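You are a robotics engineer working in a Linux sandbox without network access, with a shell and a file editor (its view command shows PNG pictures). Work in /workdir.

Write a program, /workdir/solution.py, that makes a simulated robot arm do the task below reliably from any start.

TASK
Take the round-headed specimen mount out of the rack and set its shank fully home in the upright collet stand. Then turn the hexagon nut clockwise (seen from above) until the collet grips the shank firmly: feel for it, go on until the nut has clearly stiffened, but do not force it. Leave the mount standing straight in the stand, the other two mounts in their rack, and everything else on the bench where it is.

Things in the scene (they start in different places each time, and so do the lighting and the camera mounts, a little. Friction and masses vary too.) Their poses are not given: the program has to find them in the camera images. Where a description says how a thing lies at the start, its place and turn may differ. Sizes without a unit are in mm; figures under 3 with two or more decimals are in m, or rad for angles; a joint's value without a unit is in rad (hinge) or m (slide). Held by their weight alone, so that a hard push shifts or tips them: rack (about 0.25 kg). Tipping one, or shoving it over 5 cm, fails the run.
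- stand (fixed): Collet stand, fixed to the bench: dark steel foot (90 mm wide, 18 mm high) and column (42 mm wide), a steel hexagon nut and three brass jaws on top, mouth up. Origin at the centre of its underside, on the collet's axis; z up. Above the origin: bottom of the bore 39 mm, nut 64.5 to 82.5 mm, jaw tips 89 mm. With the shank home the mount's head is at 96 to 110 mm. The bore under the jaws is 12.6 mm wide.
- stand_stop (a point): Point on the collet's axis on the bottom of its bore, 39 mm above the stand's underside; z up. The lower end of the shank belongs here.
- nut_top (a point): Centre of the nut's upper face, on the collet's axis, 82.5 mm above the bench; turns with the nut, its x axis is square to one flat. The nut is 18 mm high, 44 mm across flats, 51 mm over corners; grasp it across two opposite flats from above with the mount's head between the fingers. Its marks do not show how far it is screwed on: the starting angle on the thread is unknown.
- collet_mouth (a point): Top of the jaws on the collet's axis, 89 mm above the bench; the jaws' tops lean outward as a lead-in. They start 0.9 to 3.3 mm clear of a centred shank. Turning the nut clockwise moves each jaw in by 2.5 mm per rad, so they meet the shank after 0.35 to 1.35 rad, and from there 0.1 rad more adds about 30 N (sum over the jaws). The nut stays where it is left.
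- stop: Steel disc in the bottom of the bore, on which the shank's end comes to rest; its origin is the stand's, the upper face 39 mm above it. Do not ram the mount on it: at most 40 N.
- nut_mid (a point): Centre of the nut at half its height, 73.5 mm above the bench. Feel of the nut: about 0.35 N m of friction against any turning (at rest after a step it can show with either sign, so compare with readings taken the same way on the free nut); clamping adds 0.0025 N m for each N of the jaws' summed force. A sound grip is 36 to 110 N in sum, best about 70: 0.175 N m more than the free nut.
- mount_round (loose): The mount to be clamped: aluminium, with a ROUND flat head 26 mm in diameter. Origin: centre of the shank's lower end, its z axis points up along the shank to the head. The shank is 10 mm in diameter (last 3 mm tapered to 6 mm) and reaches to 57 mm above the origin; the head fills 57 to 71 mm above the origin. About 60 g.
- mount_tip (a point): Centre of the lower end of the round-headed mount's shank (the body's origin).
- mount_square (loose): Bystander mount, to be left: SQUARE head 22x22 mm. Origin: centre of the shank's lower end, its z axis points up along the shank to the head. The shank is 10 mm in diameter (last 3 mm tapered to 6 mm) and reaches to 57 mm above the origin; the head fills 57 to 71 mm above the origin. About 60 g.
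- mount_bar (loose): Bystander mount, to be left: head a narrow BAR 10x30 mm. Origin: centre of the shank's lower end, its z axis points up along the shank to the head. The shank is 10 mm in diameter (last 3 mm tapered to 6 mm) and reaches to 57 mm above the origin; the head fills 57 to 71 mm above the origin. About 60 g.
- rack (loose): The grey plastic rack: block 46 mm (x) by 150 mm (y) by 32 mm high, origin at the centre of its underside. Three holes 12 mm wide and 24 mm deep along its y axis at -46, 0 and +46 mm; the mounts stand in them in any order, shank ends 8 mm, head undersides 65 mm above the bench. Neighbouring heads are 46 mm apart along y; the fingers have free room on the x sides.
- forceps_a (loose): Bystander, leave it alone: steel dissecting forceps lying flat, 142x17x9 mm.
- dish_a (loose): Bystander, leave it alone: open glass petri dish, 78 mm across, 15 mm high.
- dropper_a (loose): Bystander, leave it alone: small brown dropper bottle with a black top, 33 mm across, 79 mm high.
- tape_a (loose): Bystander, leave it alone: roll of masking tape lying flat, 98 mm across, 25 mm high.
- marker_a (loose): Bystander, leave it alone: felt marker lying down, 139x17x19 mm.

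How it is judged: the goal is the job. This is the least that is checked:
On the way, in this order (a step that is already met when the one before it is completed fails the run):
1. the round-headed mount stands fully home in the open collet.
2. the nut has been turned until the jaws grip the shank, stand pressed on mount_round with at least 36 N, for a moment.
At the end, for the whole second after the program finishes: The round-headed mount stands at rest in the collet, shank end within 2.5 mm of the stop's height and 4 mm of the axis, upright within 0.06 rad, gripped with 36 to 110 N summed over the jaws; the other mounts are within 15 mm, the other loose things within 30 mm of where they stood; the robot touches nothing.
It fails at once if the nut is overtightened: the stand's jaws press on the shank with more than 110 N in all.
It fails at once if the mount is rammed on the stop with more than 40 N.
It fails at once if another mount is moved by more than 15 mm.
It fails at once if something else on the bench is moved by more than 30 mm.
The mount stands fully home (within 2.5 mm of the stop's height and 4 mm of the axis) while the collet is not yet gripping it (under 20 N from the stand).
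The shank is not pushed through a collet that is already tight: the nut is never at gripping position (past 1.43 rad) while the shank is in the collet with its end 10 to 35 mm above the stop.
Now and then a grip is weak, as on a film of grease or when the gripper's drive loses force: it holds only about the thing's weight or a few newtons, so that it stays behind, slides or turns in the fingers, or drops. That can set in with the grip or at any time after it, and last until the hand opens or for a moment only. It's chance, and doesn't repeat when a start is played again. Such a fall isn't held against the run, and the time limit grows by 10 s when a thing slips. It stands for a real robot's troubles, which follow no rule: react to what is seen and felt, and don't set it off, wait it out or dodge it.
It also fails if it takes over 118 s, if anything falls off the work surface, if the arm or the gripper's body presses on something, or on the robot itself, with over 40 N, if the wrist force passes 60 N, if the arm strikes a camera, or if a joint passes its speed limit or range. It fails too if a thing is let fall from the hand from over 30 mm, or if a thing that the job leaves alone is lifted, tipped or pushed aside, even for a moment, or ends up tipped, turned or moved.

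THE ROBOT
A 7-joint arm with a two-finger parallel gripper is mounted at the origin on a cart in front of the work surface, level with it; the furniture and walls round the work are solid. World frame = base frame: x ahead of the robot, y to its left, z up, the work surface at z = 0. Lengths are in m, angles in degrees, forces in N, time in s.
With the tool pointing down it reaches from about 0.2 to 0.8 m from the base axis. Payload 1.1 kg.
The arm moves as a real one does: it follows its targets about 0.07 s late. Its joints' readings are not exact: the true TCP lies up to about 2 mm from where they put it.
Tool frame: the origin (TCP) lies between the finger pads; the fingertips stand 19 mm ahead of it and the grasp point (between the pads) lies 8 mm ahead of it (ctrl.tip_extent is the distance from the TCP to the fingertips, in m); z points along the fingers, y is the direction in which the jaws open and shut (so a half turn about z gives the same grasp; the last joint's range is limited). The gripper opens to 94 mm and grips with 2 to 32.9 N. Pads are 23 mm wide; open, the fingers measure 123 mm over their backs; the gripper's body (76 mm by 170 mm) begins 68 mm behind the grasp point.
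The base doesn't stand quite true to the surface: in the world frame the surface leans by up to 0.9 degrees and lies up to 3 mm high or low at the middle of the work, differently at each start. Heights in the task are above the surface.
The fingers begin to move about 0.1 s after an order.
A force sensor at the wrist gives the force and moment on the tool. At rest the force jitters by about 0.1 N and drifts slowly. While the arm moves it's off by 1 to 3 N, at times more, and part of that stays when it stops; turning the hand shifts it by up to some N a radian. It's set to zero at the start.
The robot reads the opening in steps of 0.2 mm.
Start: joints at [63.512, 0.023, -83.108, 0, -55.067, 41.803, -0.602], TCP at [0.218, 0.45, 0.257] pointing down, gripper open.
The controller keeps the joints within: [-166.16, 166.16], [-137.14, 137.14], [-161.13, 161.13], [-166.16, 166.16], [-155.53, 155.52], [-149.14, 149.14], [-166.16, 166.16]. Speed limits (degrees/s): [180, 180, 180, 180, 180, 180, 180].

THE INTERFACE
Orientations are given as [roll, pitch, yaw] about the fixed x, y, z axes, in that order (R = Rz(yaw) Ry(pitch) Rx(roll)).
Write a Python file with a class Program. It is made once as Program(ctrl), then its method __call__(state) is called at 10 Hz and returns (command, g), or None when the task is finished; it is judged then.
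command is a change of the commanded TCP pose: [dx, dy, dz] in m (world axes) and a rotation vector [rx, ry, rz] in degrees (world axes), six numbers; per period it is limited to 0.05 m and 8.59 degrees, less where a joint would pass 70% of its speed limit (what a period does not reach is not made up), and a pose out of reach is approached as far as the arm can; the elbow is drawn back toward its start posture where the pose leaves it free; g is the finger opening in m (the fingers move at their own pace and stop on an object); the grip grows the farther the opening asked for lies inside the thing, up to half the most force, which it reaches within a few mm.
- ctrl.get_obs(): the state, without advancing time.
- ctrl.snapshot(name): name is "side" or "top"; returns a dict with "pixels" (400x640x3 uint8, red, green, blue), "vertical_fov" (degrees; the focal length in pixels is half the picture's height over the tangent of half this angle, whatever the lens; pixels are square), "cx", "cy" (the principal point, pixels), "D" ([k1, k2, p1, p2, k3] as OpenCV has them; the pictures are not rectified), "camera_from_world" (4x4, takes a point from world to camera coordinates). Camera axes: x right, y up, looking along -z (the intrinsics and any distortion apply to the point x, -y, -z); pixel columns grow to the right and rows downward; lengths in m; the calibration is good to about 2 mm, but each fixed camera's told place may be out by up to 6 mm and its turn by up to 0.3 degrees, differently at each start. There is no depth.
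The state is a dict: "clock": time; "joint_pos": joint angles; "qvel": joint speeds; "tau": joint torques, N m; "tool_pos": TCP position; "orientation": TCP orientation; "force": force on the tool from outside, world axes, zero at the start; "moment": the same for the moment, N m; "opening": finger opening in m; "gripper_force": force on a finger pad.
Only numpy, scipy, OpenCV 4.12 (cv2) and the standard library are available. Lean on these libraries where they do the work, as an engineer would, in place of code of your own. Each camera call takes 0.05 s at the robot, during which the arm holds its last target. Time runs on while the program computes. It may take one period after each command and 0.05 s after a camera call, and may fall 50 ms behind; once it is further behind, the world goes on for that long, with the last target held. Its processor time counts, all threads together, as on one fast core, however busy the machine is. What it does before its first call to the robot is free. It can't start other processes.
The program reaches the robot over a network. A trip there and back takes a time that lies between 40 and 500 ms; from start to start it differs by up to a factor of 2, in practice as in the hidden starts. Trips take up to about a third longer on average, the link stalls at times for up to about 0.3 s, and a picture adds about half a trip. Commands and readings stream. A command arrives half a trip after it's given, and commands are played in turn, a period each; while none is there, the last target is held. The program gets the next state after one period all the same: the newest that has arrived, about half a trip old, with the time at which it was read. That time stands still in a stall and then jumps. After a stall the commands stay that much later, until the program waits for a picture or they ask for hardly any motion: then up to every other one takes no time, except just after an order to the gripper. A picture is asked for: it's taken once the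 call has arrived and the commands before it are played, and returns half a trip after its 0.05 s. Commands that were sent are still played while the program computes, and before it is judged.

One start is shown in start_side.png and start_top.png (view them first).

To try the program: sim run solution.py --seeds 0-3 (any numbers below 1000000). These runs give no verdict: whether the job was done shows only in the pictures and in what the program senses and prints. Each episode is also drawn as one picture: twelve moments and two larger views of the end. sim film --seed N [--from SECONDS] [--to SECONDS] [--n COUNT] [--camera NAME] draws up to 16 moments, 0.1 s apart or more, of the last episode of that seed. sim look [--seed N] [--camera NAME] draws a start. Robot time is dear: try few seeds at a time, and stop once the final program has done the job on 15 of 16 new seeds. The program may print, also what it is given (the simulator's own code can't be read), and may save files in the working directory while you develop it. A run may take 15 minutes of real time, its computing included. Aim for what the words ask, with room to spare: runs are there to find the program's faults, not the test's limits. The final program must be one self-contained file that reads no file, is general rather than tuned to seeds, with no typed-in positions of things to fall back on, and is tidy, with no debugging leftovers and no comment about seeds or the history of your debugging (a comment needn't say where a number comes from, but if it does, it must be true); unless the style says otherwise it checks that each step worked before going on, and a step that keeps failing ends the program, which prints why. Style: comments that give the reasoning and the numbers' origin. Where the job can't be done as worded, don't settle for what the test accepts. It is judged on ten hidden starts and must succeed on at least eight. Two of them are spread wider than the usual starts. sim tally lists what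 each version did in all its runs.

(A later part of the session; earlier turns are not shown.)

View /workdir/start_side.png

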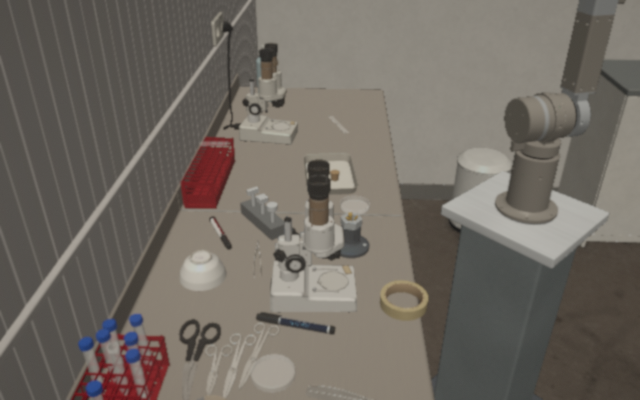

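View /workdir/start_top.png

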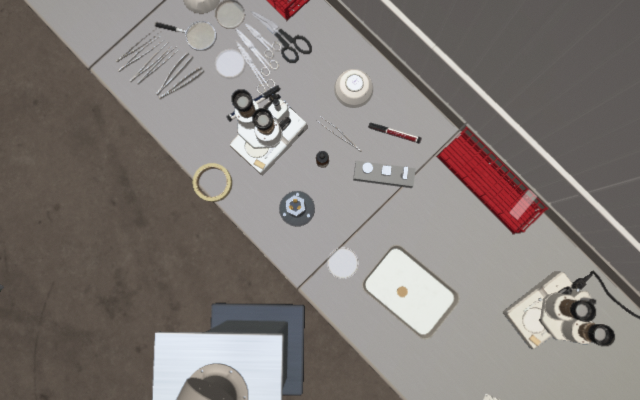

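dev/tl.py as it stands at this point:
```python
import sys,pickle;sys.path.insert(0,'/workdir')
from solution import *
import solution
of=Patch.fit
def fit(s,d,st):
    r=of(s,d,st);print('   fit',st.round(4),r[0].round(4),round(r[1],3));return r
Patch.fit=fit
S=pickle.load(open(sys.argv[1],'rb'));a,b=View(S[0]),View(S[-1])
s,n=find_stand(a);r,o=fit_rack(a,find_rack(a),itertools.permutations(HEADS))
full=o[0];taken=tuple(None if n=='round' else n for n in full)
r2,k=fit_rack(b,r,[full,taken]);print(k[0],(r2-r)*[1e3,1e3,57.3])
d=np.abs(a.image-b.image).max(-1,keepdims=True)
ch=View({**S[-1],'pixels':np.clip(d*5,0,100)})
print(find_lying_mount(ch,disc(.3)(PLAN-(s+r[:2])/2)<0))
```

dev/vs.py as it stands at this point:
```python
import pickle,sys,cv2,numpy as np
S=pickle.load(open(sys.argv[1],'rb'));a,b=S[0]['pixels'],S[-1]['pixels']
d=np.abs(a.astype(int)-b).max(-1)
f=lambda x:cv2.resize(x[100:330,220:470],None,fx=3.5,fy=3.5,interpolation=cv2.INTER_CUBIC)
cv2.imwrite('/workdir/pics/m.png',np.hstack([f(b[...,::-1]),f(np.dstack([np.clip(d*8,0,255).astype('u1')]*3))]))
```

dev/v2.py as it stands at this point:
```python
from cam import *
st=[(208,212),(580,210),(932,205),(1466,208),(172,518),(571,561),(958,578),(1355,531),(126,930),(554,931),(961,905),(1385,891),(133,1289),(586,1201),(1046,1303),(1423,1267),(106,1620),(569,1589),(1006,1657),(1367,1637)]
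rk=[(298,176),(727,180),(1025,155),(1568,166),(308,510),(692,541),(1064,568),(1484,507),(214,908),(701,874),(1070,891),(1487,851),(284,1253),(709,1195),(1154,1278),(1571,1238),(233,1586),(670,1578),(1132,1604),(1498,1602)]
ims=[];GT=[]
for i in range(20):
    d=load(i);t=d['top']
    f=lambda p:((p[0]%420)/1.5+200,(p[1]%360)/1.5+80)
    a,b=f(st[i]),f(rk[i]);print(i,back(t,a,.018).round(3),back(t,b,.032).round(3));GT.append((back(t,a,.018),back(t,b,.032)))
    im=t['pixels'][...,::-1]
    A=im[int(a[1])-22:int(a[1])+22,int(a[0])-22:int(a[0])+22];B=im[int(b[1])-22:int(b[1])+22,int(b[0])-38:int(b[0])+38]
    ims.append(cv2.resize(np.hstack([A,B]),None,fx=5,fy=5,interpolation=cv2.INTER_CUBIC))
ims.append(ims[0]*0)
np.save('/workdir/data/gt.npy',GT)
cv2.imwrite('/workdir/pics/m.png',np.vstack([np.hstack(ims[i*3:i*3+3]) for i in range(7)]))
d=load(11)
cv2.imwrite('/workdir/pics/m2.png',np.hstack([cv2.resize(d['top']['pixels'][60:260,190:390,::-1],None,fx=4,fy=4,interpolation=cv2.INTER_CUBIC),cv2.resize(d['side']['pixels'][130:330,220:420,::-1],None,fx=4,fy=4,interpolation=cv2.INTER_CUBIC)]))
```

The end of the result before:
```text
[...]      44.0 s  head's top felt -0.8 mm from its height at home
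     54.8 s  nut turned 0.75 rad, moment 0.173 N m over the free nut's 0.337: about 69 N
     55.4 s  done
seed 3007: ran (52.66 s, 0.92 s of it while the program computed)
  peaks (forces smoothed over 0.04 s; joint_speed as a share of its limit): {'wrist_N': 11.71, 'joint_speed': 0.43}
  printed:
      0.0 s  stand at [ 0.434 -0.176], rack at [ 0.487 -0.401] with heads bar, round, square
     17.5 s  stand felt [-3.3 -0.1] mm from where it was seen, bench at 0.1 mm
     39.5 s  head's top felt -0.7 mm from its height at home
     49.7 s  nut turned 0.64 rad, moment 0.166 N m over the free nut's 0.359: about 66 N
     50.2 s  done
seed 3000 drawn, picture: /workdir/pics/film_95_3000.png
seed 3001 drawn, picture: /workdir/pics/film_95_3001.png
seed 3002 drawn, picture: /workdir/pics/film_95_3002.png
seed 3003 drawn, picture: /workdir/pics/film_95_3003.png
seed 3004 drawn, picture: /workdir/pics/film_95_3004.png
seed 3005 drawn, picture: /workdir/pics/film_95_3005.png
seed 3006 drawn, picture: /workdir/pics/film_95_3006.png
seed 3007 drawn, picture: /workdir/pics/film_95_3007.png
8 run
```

```bash
cd /workdir; sim run solution.py --seeds 3008-3015
```

```text
seed 3008: ran (55.55 s, 1.07 s of it while the program computed)
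  peaks (forces smoothed over 0.04 s; joint_speed as a share of its limit): {'wrist_N': 16.48, 'joint_speed': 0.52}
  printed:
      0.0 s  stand at [ 0.432 -0.231], rack at [ 0.439 -0.455] with heads square, round, bar
     18.3 s  stand felt [-1.   5.1] mm from where it was seen, bench at 1.8 mm
     41.5 s  head's top felt -0.8 mm from its height at home
     52.5 s  nut turned 1.16 rad, moment 0.172 N m over the free nut's 0.362: about 69 N
     53.0 s  done
seed 3009: ran (56.07 s, 0.94 s of it while the program computed)
  peaks (forces smoothed over 0.04 s; joint_speed as a share of its limit): {'wrist_N': 17.65, 'joint_speed': 0.43}
  printed:
      0.0 s  stand at [ 0.414 -0.2  ], rack at [ 0.432 -0.35 ] with heads bar, square, round
     18.6 s  stand felt [8.8 1.9] mm from where it was seen, bench at 1.1 mm
     41.9 s  head's top felt -0.8 mm from its height at home
     53.0 s  nut turned 0.81 rad, moment 0.164 N m over the free nut's 0.350: about 65 N
     53.5 s  done
seed 3010: ran (61.52 s, 1.16 s of it while the program computed)
  peaks (forces smoothed over 0.04 s; joint_speed as a share of its limit): {'wrist_N': 14.16, 'joint_speed': 0.43}
  printed:
      0.0 s  stand at [ 0.501 -0.16 ], rack at [ 0.586 -0.343] with heads bar, square, round
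     18.9 s  stand felt [ 4.9 -2.6] mm from where it was seen, bench at -0.6 mm
     42.2 s  head's top felt -0.9 mm from its height at home
     58.4 s  nut turned 1.29 rad, moment 0.169 N m over the free nut's 0.353: about 68 N
     59.0 s  done
seed 3011: ran (60.31 s, 1.01 s of it while the program computed)
  peaks (forces smoothed over 0.04 s; joint_speed as a share of its limit): {'wrist_N': 15.3, 'joint_speed': 0.43}
  printed:
      0.0 s  stand at [ 0.473 -0.204], rack at [ 0.5  -0.43] with heads bar, round, square
     18.1 s  stand felt [6.3 4.2] mm from where it was seen, bench at 3.1 mm
     41.9 s  head's top felt -1.3 mm from its height at home
     57.3 s  nut turned 1.34 rad, moment 0.181 N m over the free nut's 0.356: about 72 N
     57.8 s  done
seed 3012: ran (57.59 s, 0.98 s of it while the program computed)
  peaks (forces smoothed over 0.04 s; joint_speed as a share of its limit): {'wrist_N': 18.2, 'joint_speed': 0.44}
  printed:
      0.0 s  stand at [ 0.36  -0.268], rack at [ 0.452 -0.43 ] with heads round, bar, square
     18.5 s  stand felt [4. 1.] mm from where it was seen, bench at 3.3 mm
     43.5 s  head's top felt -0.8 mm from its height at home
     54.5 s  nut turned 0.80 rad, moment 0.164 N m over the free nut's 0.370: about 66 N
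     55.0 s  done
seed 3013: ran (58.93 s, 1.11 s of it while the program computed)
  peaks (forces smoothed over 0.04 s; joint_speed as a share of its limit): {'wrist_N': 15.98, 'joint_speed': 0.44}
  printed:
      0.0 s  stand at [ 0.476 -0.22 ], rack at [ 0.575 -0.414] with heads square, round, bar
     20.2 s  stand felt [-3.9 -3.8] mm from where it was seen, bench at 1.6 mm
     45.9 s  head's top felt -0.7 mm from its height at home
     55.6 s  nut turned 0.59 rad, moment 0.179 N m over the free nut's 0.352: about 72 N
     56.2 s  done
seed 3014: ran (59.22 s, 0.93 s of it while the program computed)
  peaks (forces smoothed over 0.04 s; joint_speed as a share of its limit): {'wrist_N': 25.49, 'joint_speed': 0.43}
  printed:
      0.0 s  stand at [ 0.428 -0.125], rack at [ 0.461 -0.251] with heads round, square, bar
     18.5 s  stand felt [ 1.8 -8. ] mm from where it was seen, bench at -0.5 mm
     41.4 s  head's top felt -1.3 mm from its height at home
     56.1 s  nut turned 1.56 rad, moment 0.170 N m over the free nut's 0.357: about 68 N
     56.7 s  done
seed 3015: ran (67.68 s, 0.99 s of it while the program computed)
  peaks (forces smoothed over 0.04 s; joint_speed as a share of its limit): {'wrist_N': 17.11, 'joint_speed': 0.44}
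  printed:
      0.0 s  stand at [ 0.512 -0.221], rack at [ 0.605 -0.37 ] with heads square, round, bar
     19.0 s  stand felt [ 6.8 -4.8] mm from where it was seen, bench at 0.5 mm
     44.1 s  head's top felt -0.9 mm from its height at home
     64.5 s  nut turned 1.50 rad, moment 0.169 N m over the free nut's 0.357: about 68 N
     65.1 s  done
seed 3008 drawn, picture: /workdir/pics/film_103_3008.png
seed 3009 drawn, picture: /workdir/pics/film_103_3009.png
seed 3010 drawn, picture: /workdir/pics/film_103_3010.png
seed 3011 drawn, picture: /workdir/pics/film_103_3011.png
seed 3012 drawn, picture: /workdir/pics/film_103_3012.png
seed 3013 drawn, picture: /workdir/pics/film_103_3013.png
seed 3014 drawn, picture: /workdir/pics/film_103_3014.png
seed 3015 drawn, picture: /workdir/pics/film_103_3015.png
8 run
```

```bash
cd /workdir; python3 - <<'E'
import cv2,glob,numpy as np
fs=sorted(glob.glob('pics/film_95_30*.png')+glob.glob('pics/film_103_30*.png'),key=lambda f:f[-8:])
ims=[]
for f in fs:
    im=cv2.imread(f);a=cv2.resize(im[800:1040,740:1040],None,fx=1.5,fy=1.5,interpolation=cv2.INTER_CUBIC)
    cv2.putText(a,f[-8:-4],(5,20),0,.6,(0,255,255),2);ims.append(a)
cv2.imwrite('pics/m.png',np.vstack([np.hstack(ims[i*4:i*4+4]) for i in range(4)]))
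ims=[]
for f in fs:
    im=cv2.imread(f);a=cv2.resize(im[760:1000,160:460],None,fx=1.5,fy=1.5,interpolation=cv2.INTER_CUBIC)
    cv2.putText(a,f[-8:-4],(5,20),0,.6,(0,255,255),2);ims.append(a)
cv2.imwrite('pics/m2.png',np.vstack([np.hstack(ims[i*4:i*4+4]) for i in range(4)]))
E
sim tally | tail -8
```

View /workdir/pics/m.png

View /workdir/pics/m2.png

View /workdir/pics/film_103_3014.png

```text
version 9, dev/t.py: 1 runs, on seeds 15; peak wrist force 17 N, highest fall 66 mm, largest shift of a thing to be left alone 0 mm
version 10, dev/t1.py: 1 runs, on seeds 5; peak wrist force 15 N, highest fall 0 mm, largest shift of a thing to be left alone 0 mm
version 11, dev/t2.py: 1 runs, on seeds 7; peak wrist force 13 N, highest fall 5 mm, largest shift of a thing to be left alone 0 mm
version 12, dev/cap.py: 40 runs, on seeds 100-139; peak wrist force 0 N, highest fall 0 mm, largest shift of a thing to be left alone 0 mm
version 13, dev/t.py: 3 runs, on seeds 104-105,122; peak wrist force 24 N, highest fall 88 mm, largest shift of a thing to be left alone 10 mm
version 14, solution.py: 8 runs, on seeds 2000-2007; peak wrist force 19 N, highest fall 0 mm, largest shift of a thing to be left alone 0 mm
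version 15, dev/t.py: 1 runs, on seeds 2001; peak wrist force 18 N, highest fall 0 mm, largest shift of a thing to be left alone 0 mm
version 16, solution.py as it stands: 16 runs, on seeds 3000-3015; peak wrist force 26 N, highest fall 0 mm, largest shift of a thing to be left alone 0 mm
```

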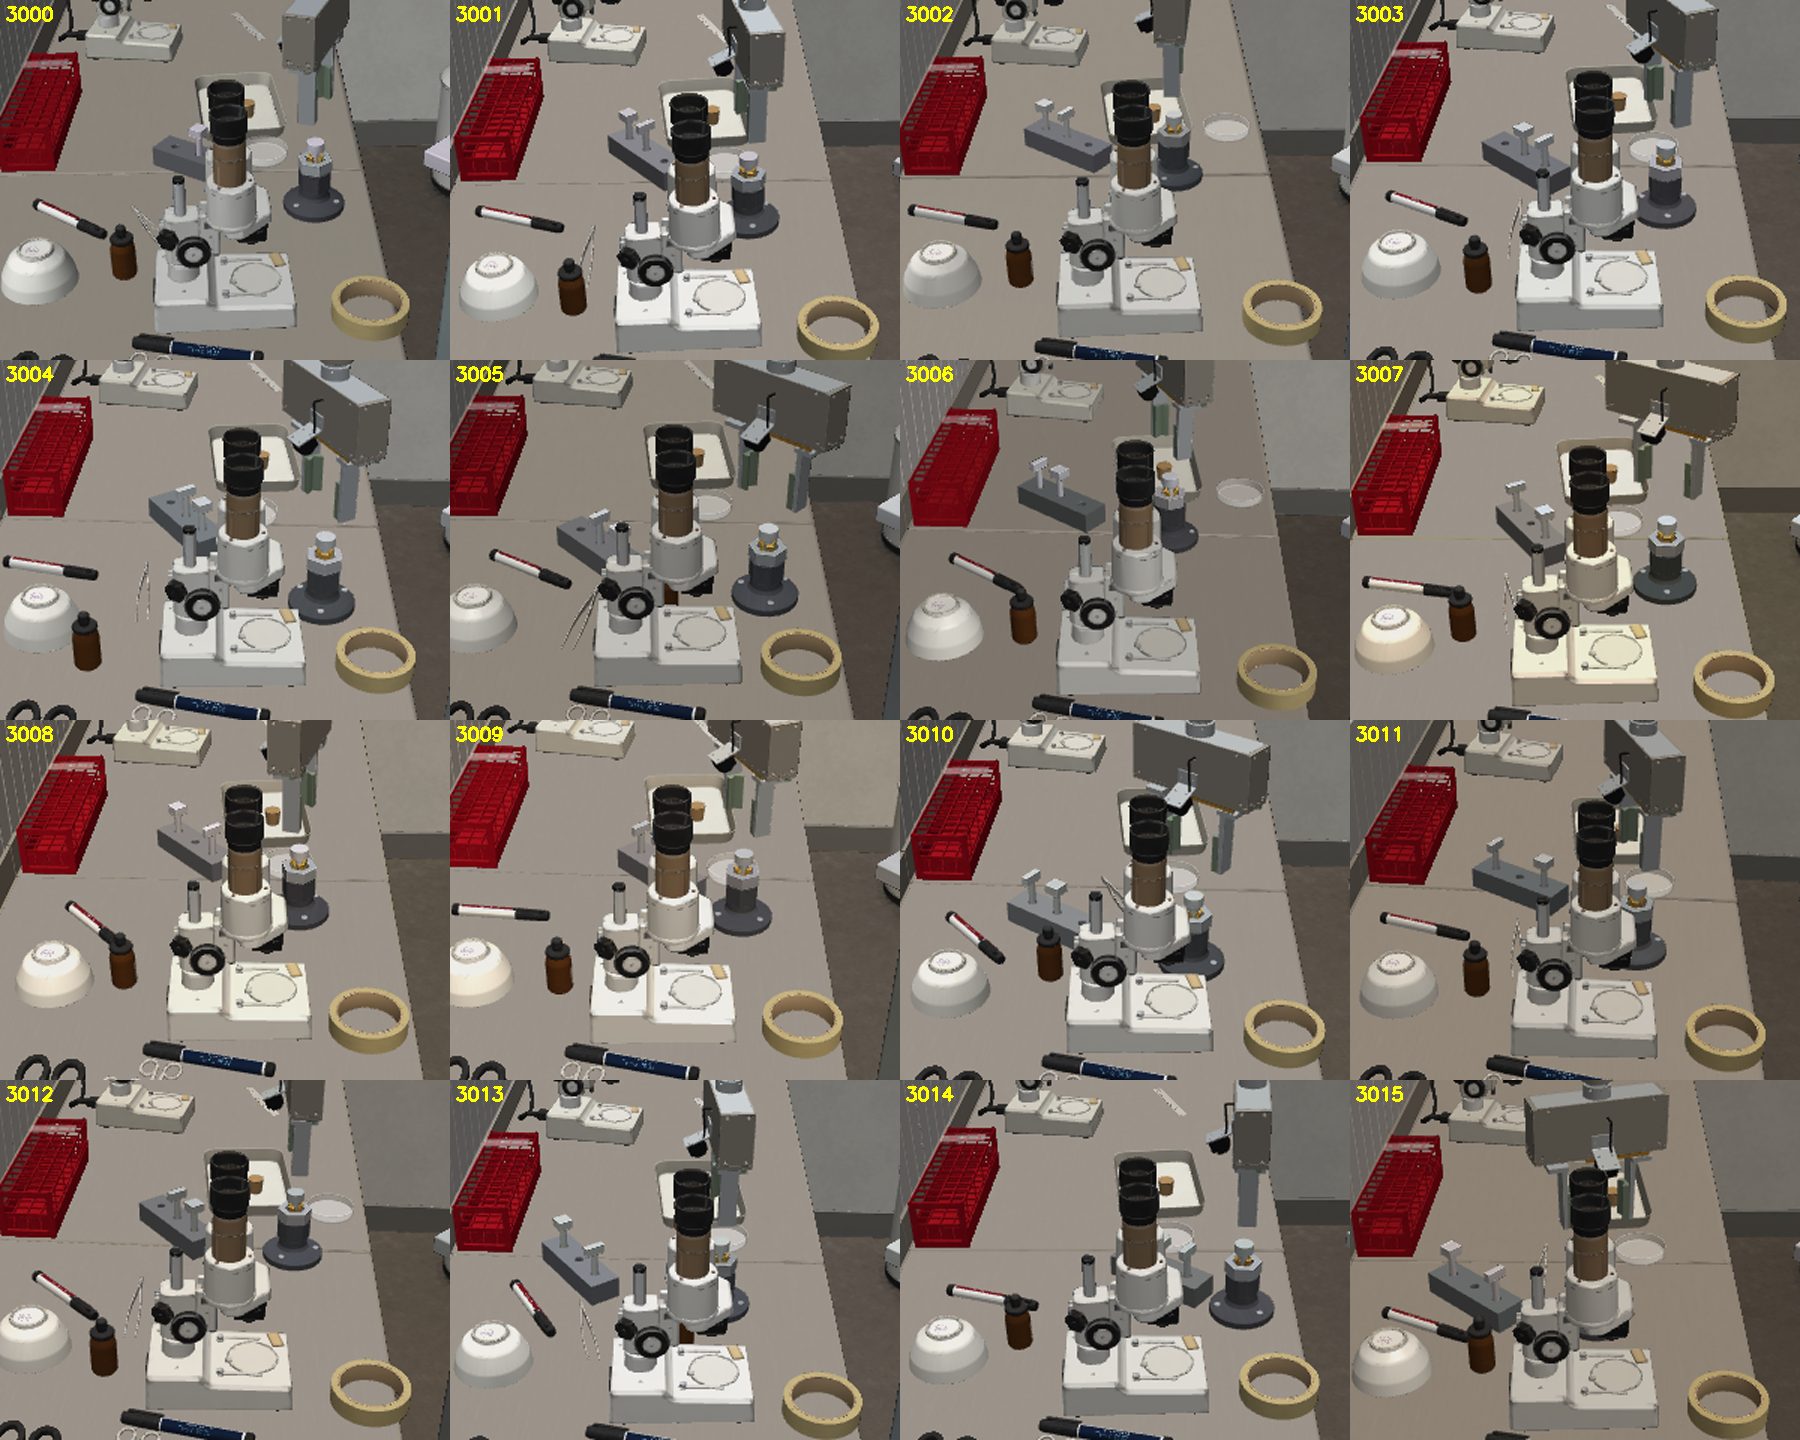

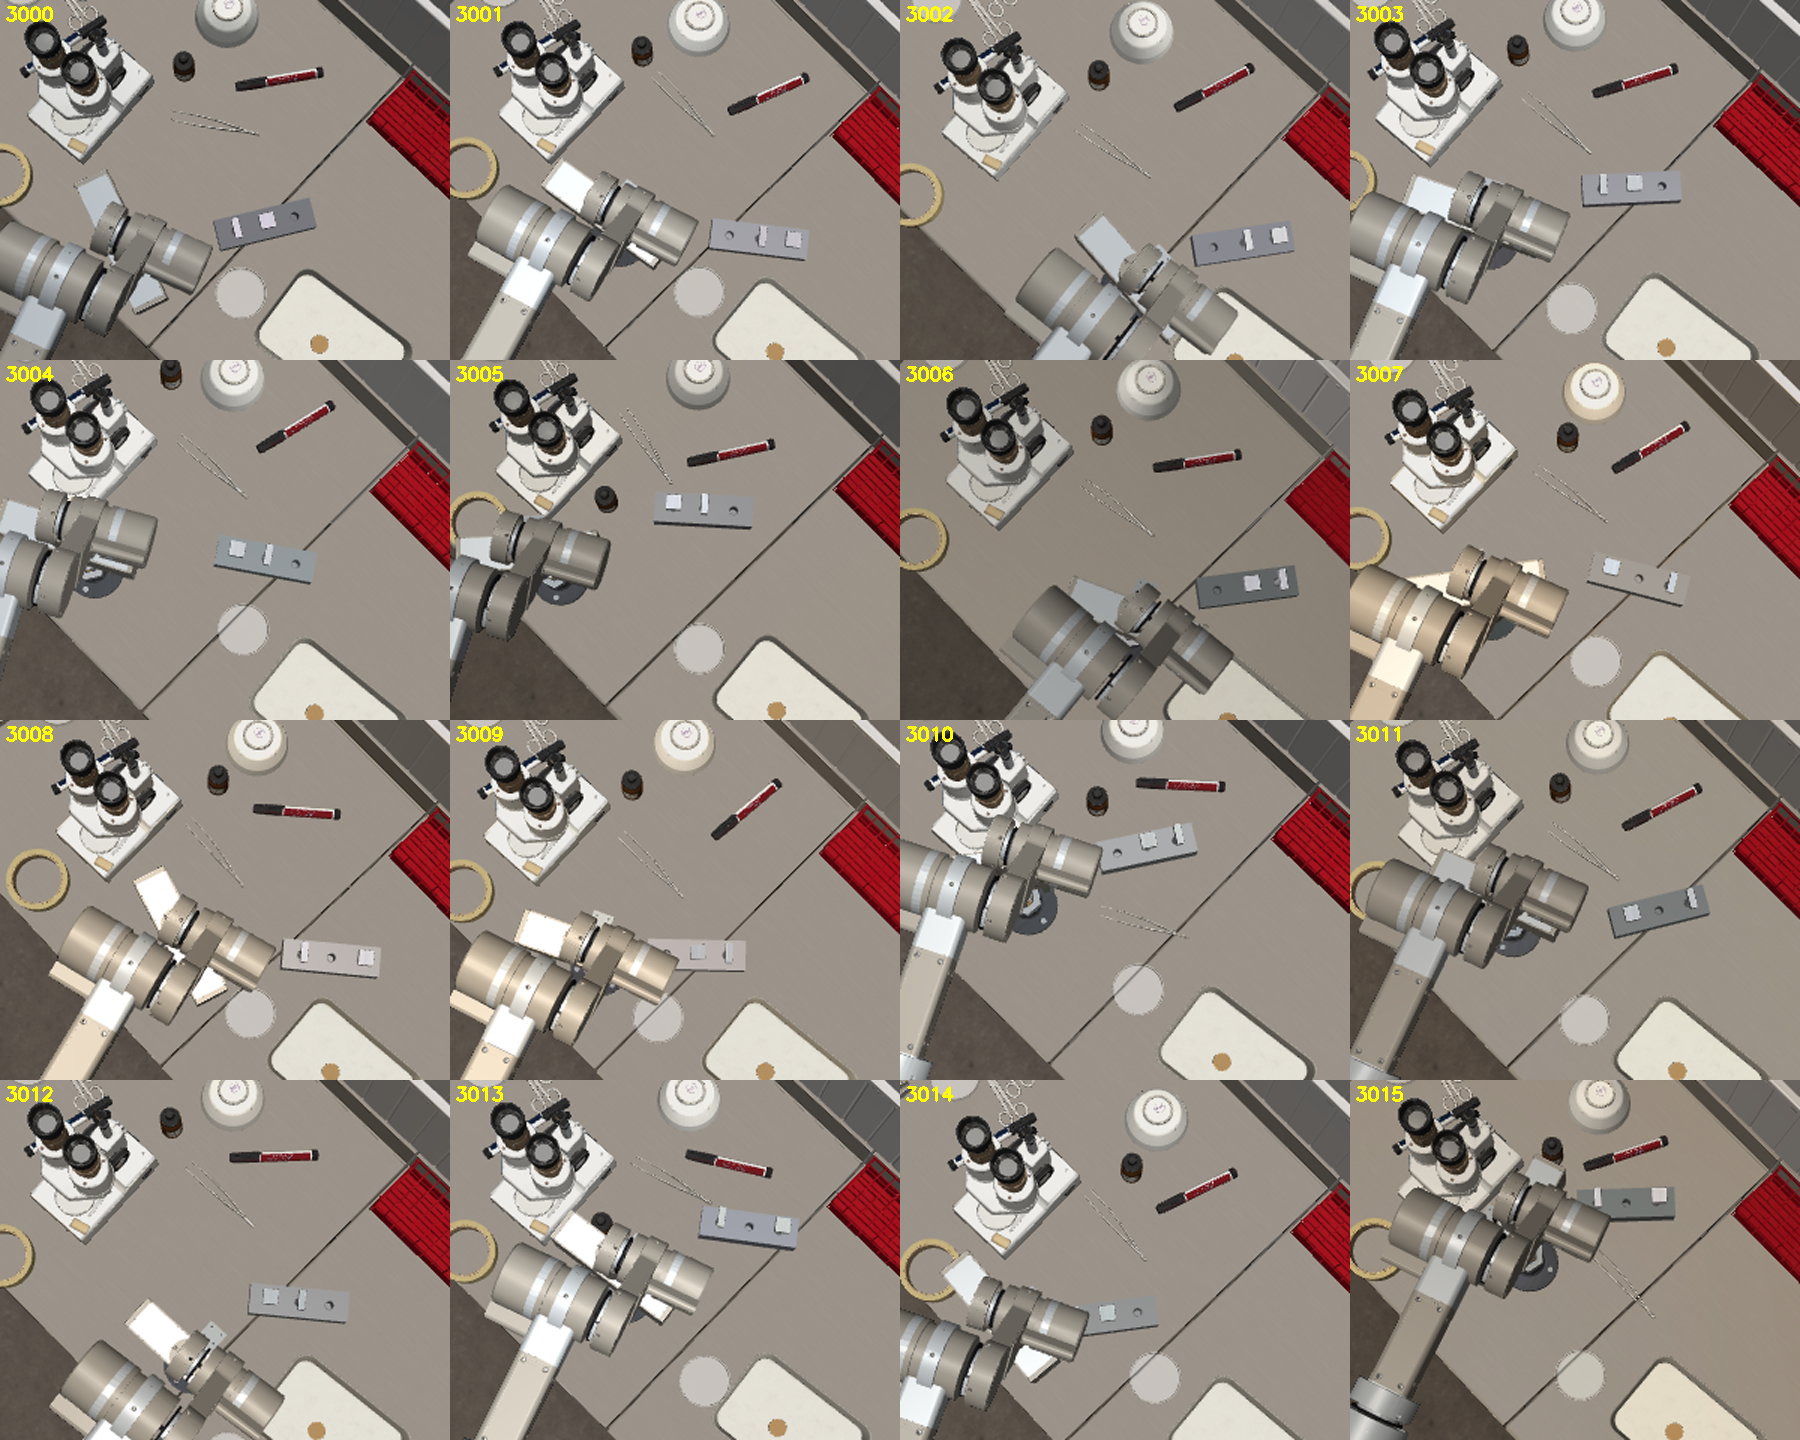

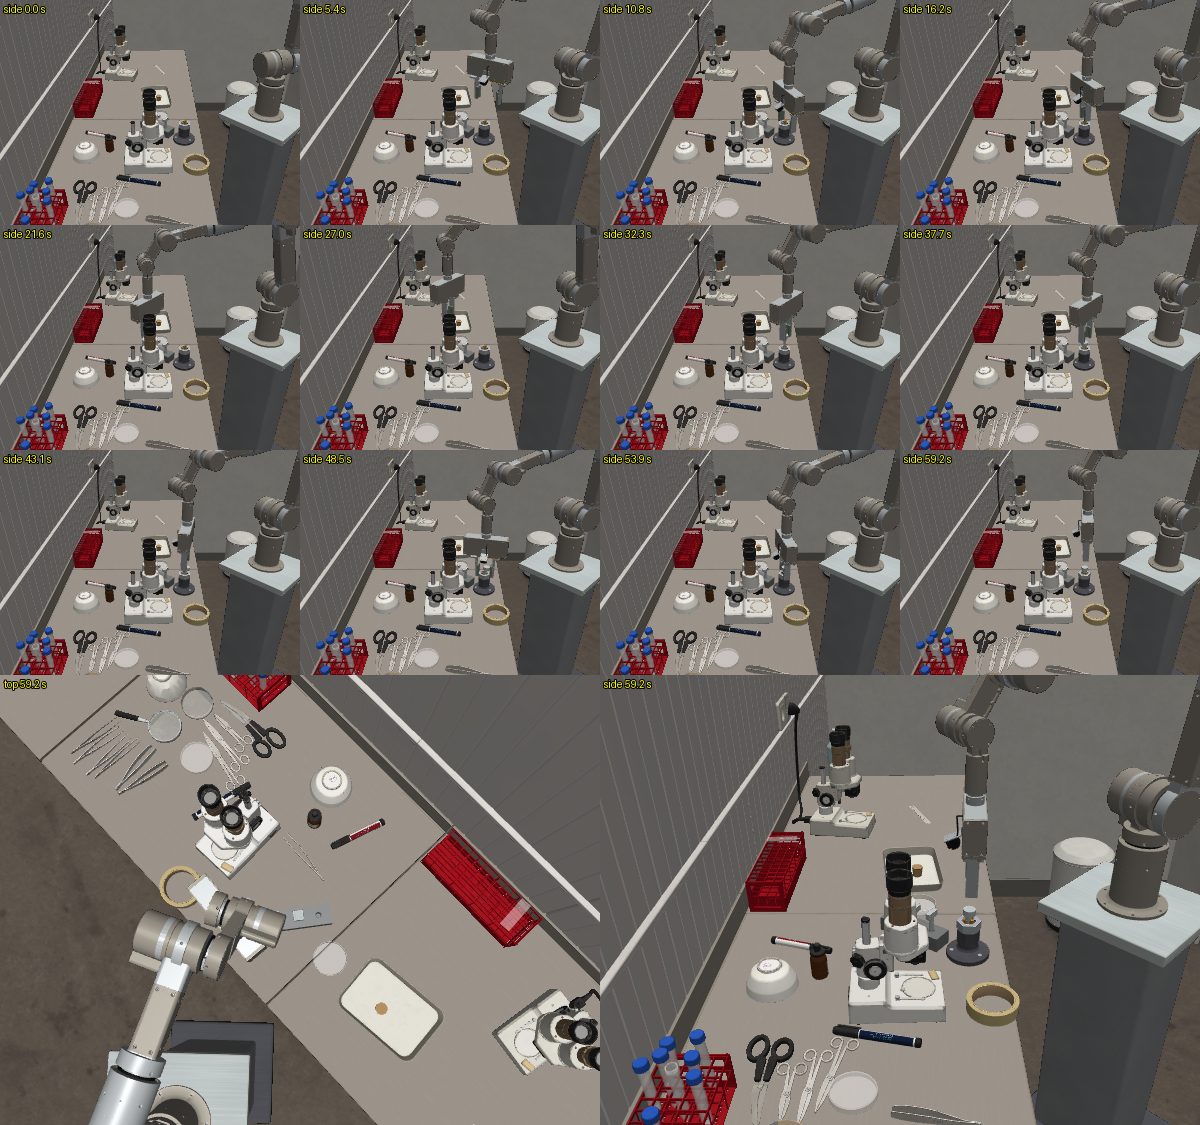

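```bash
cd /workdir; sim tally; grep -n -i -E "seed|debug|DBG|LOG\(|pickle|open\(" solution.py; wc -l solution.py; for n in 224525468 224525432 225326529; do python3 dev/tl.py data/shots_$n.pkl | grep None; done
```

```text
versions 1-4: 23 runs
version 5, dev/t.py: 6 runs, on seeds 8-13; peak wrist force 18 N, highest fall 0 mm, largest shift of a thing to be left alone 3 mm
version 6, dev/exp2.py: 1 runs, on seeds 3; peak wrist force 1 N, highest fall 0 mm, largest shift of a thing to be left alone 0 mm
version 7, dev/t.py: 1 runs, on seeds 1; peak wrist force 19 N, highest fall 67 mm, largest shift of a thing to be left alone 3 mm
version 8, dev/t.py: 1 runs, on seeds 15; peak wrist force 26 N, highest fall 66 mm, largest shift of a thing to be left alone 0 mm
version 9, dev/t.py: 1 runs, on seeds 15; peak wrist force 17 N, highest fall 66 mm, largest shift of a thing to be left alone 0 mm
version 10, dev/t1.py: 1 runs, on seeds 5; peak wrist force 15 N, highest fall 0 mm, largest shift of a thing to be left alone 0 mm
version 11, dev/t2.py: 1 runs, on seeds 7; peak wrist force 13 N, highest fall 5 mm, largest shift of a thing to be left alone 0 mm
version 12, dev/cap.py: 40 runs, on seeds 100-139; peak wrist force 0 N, highest fall 0 mm, largest shift of a thing to be left alone 0 mm
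version 13, dev/t.py: 3 runs, on seeds 104-105,122; peak wrist force 24 N, highest fall 88 mm, largest shift of a thing to be left alone 10 mm
version 14, solution.py: 8 runs, on seeds 2000-2007; peak wrist force 19 N, highest fall 0 mm, largest shift of a thing to be left alone 0 mm
version 15, dev/t.py: 1 runs, on seeds 2001; peak wrist force 18 N, highest fall 0 mm, largest shift of a thing to be left alone 0 mm
version 16, solution.py as it stands: 16 runs, on seeds 3000-3015; peak wrist force 26 N, highest fall 0 mm, largest shift of a thing to be left alone 0 mm
226:    grey = np.log(view.plan(FOOT_TOP).mean(-1) + 10)
897 solution.py
('bar', 'square', None) [-0.04357565  0.04468     0.0742346 ]
('bar', 'square', None) [ 0.01143536 -0.03391052  0.01221441]
('bar', 'square', None) [-0.00549571 -0.02548068  0.01286278]
```

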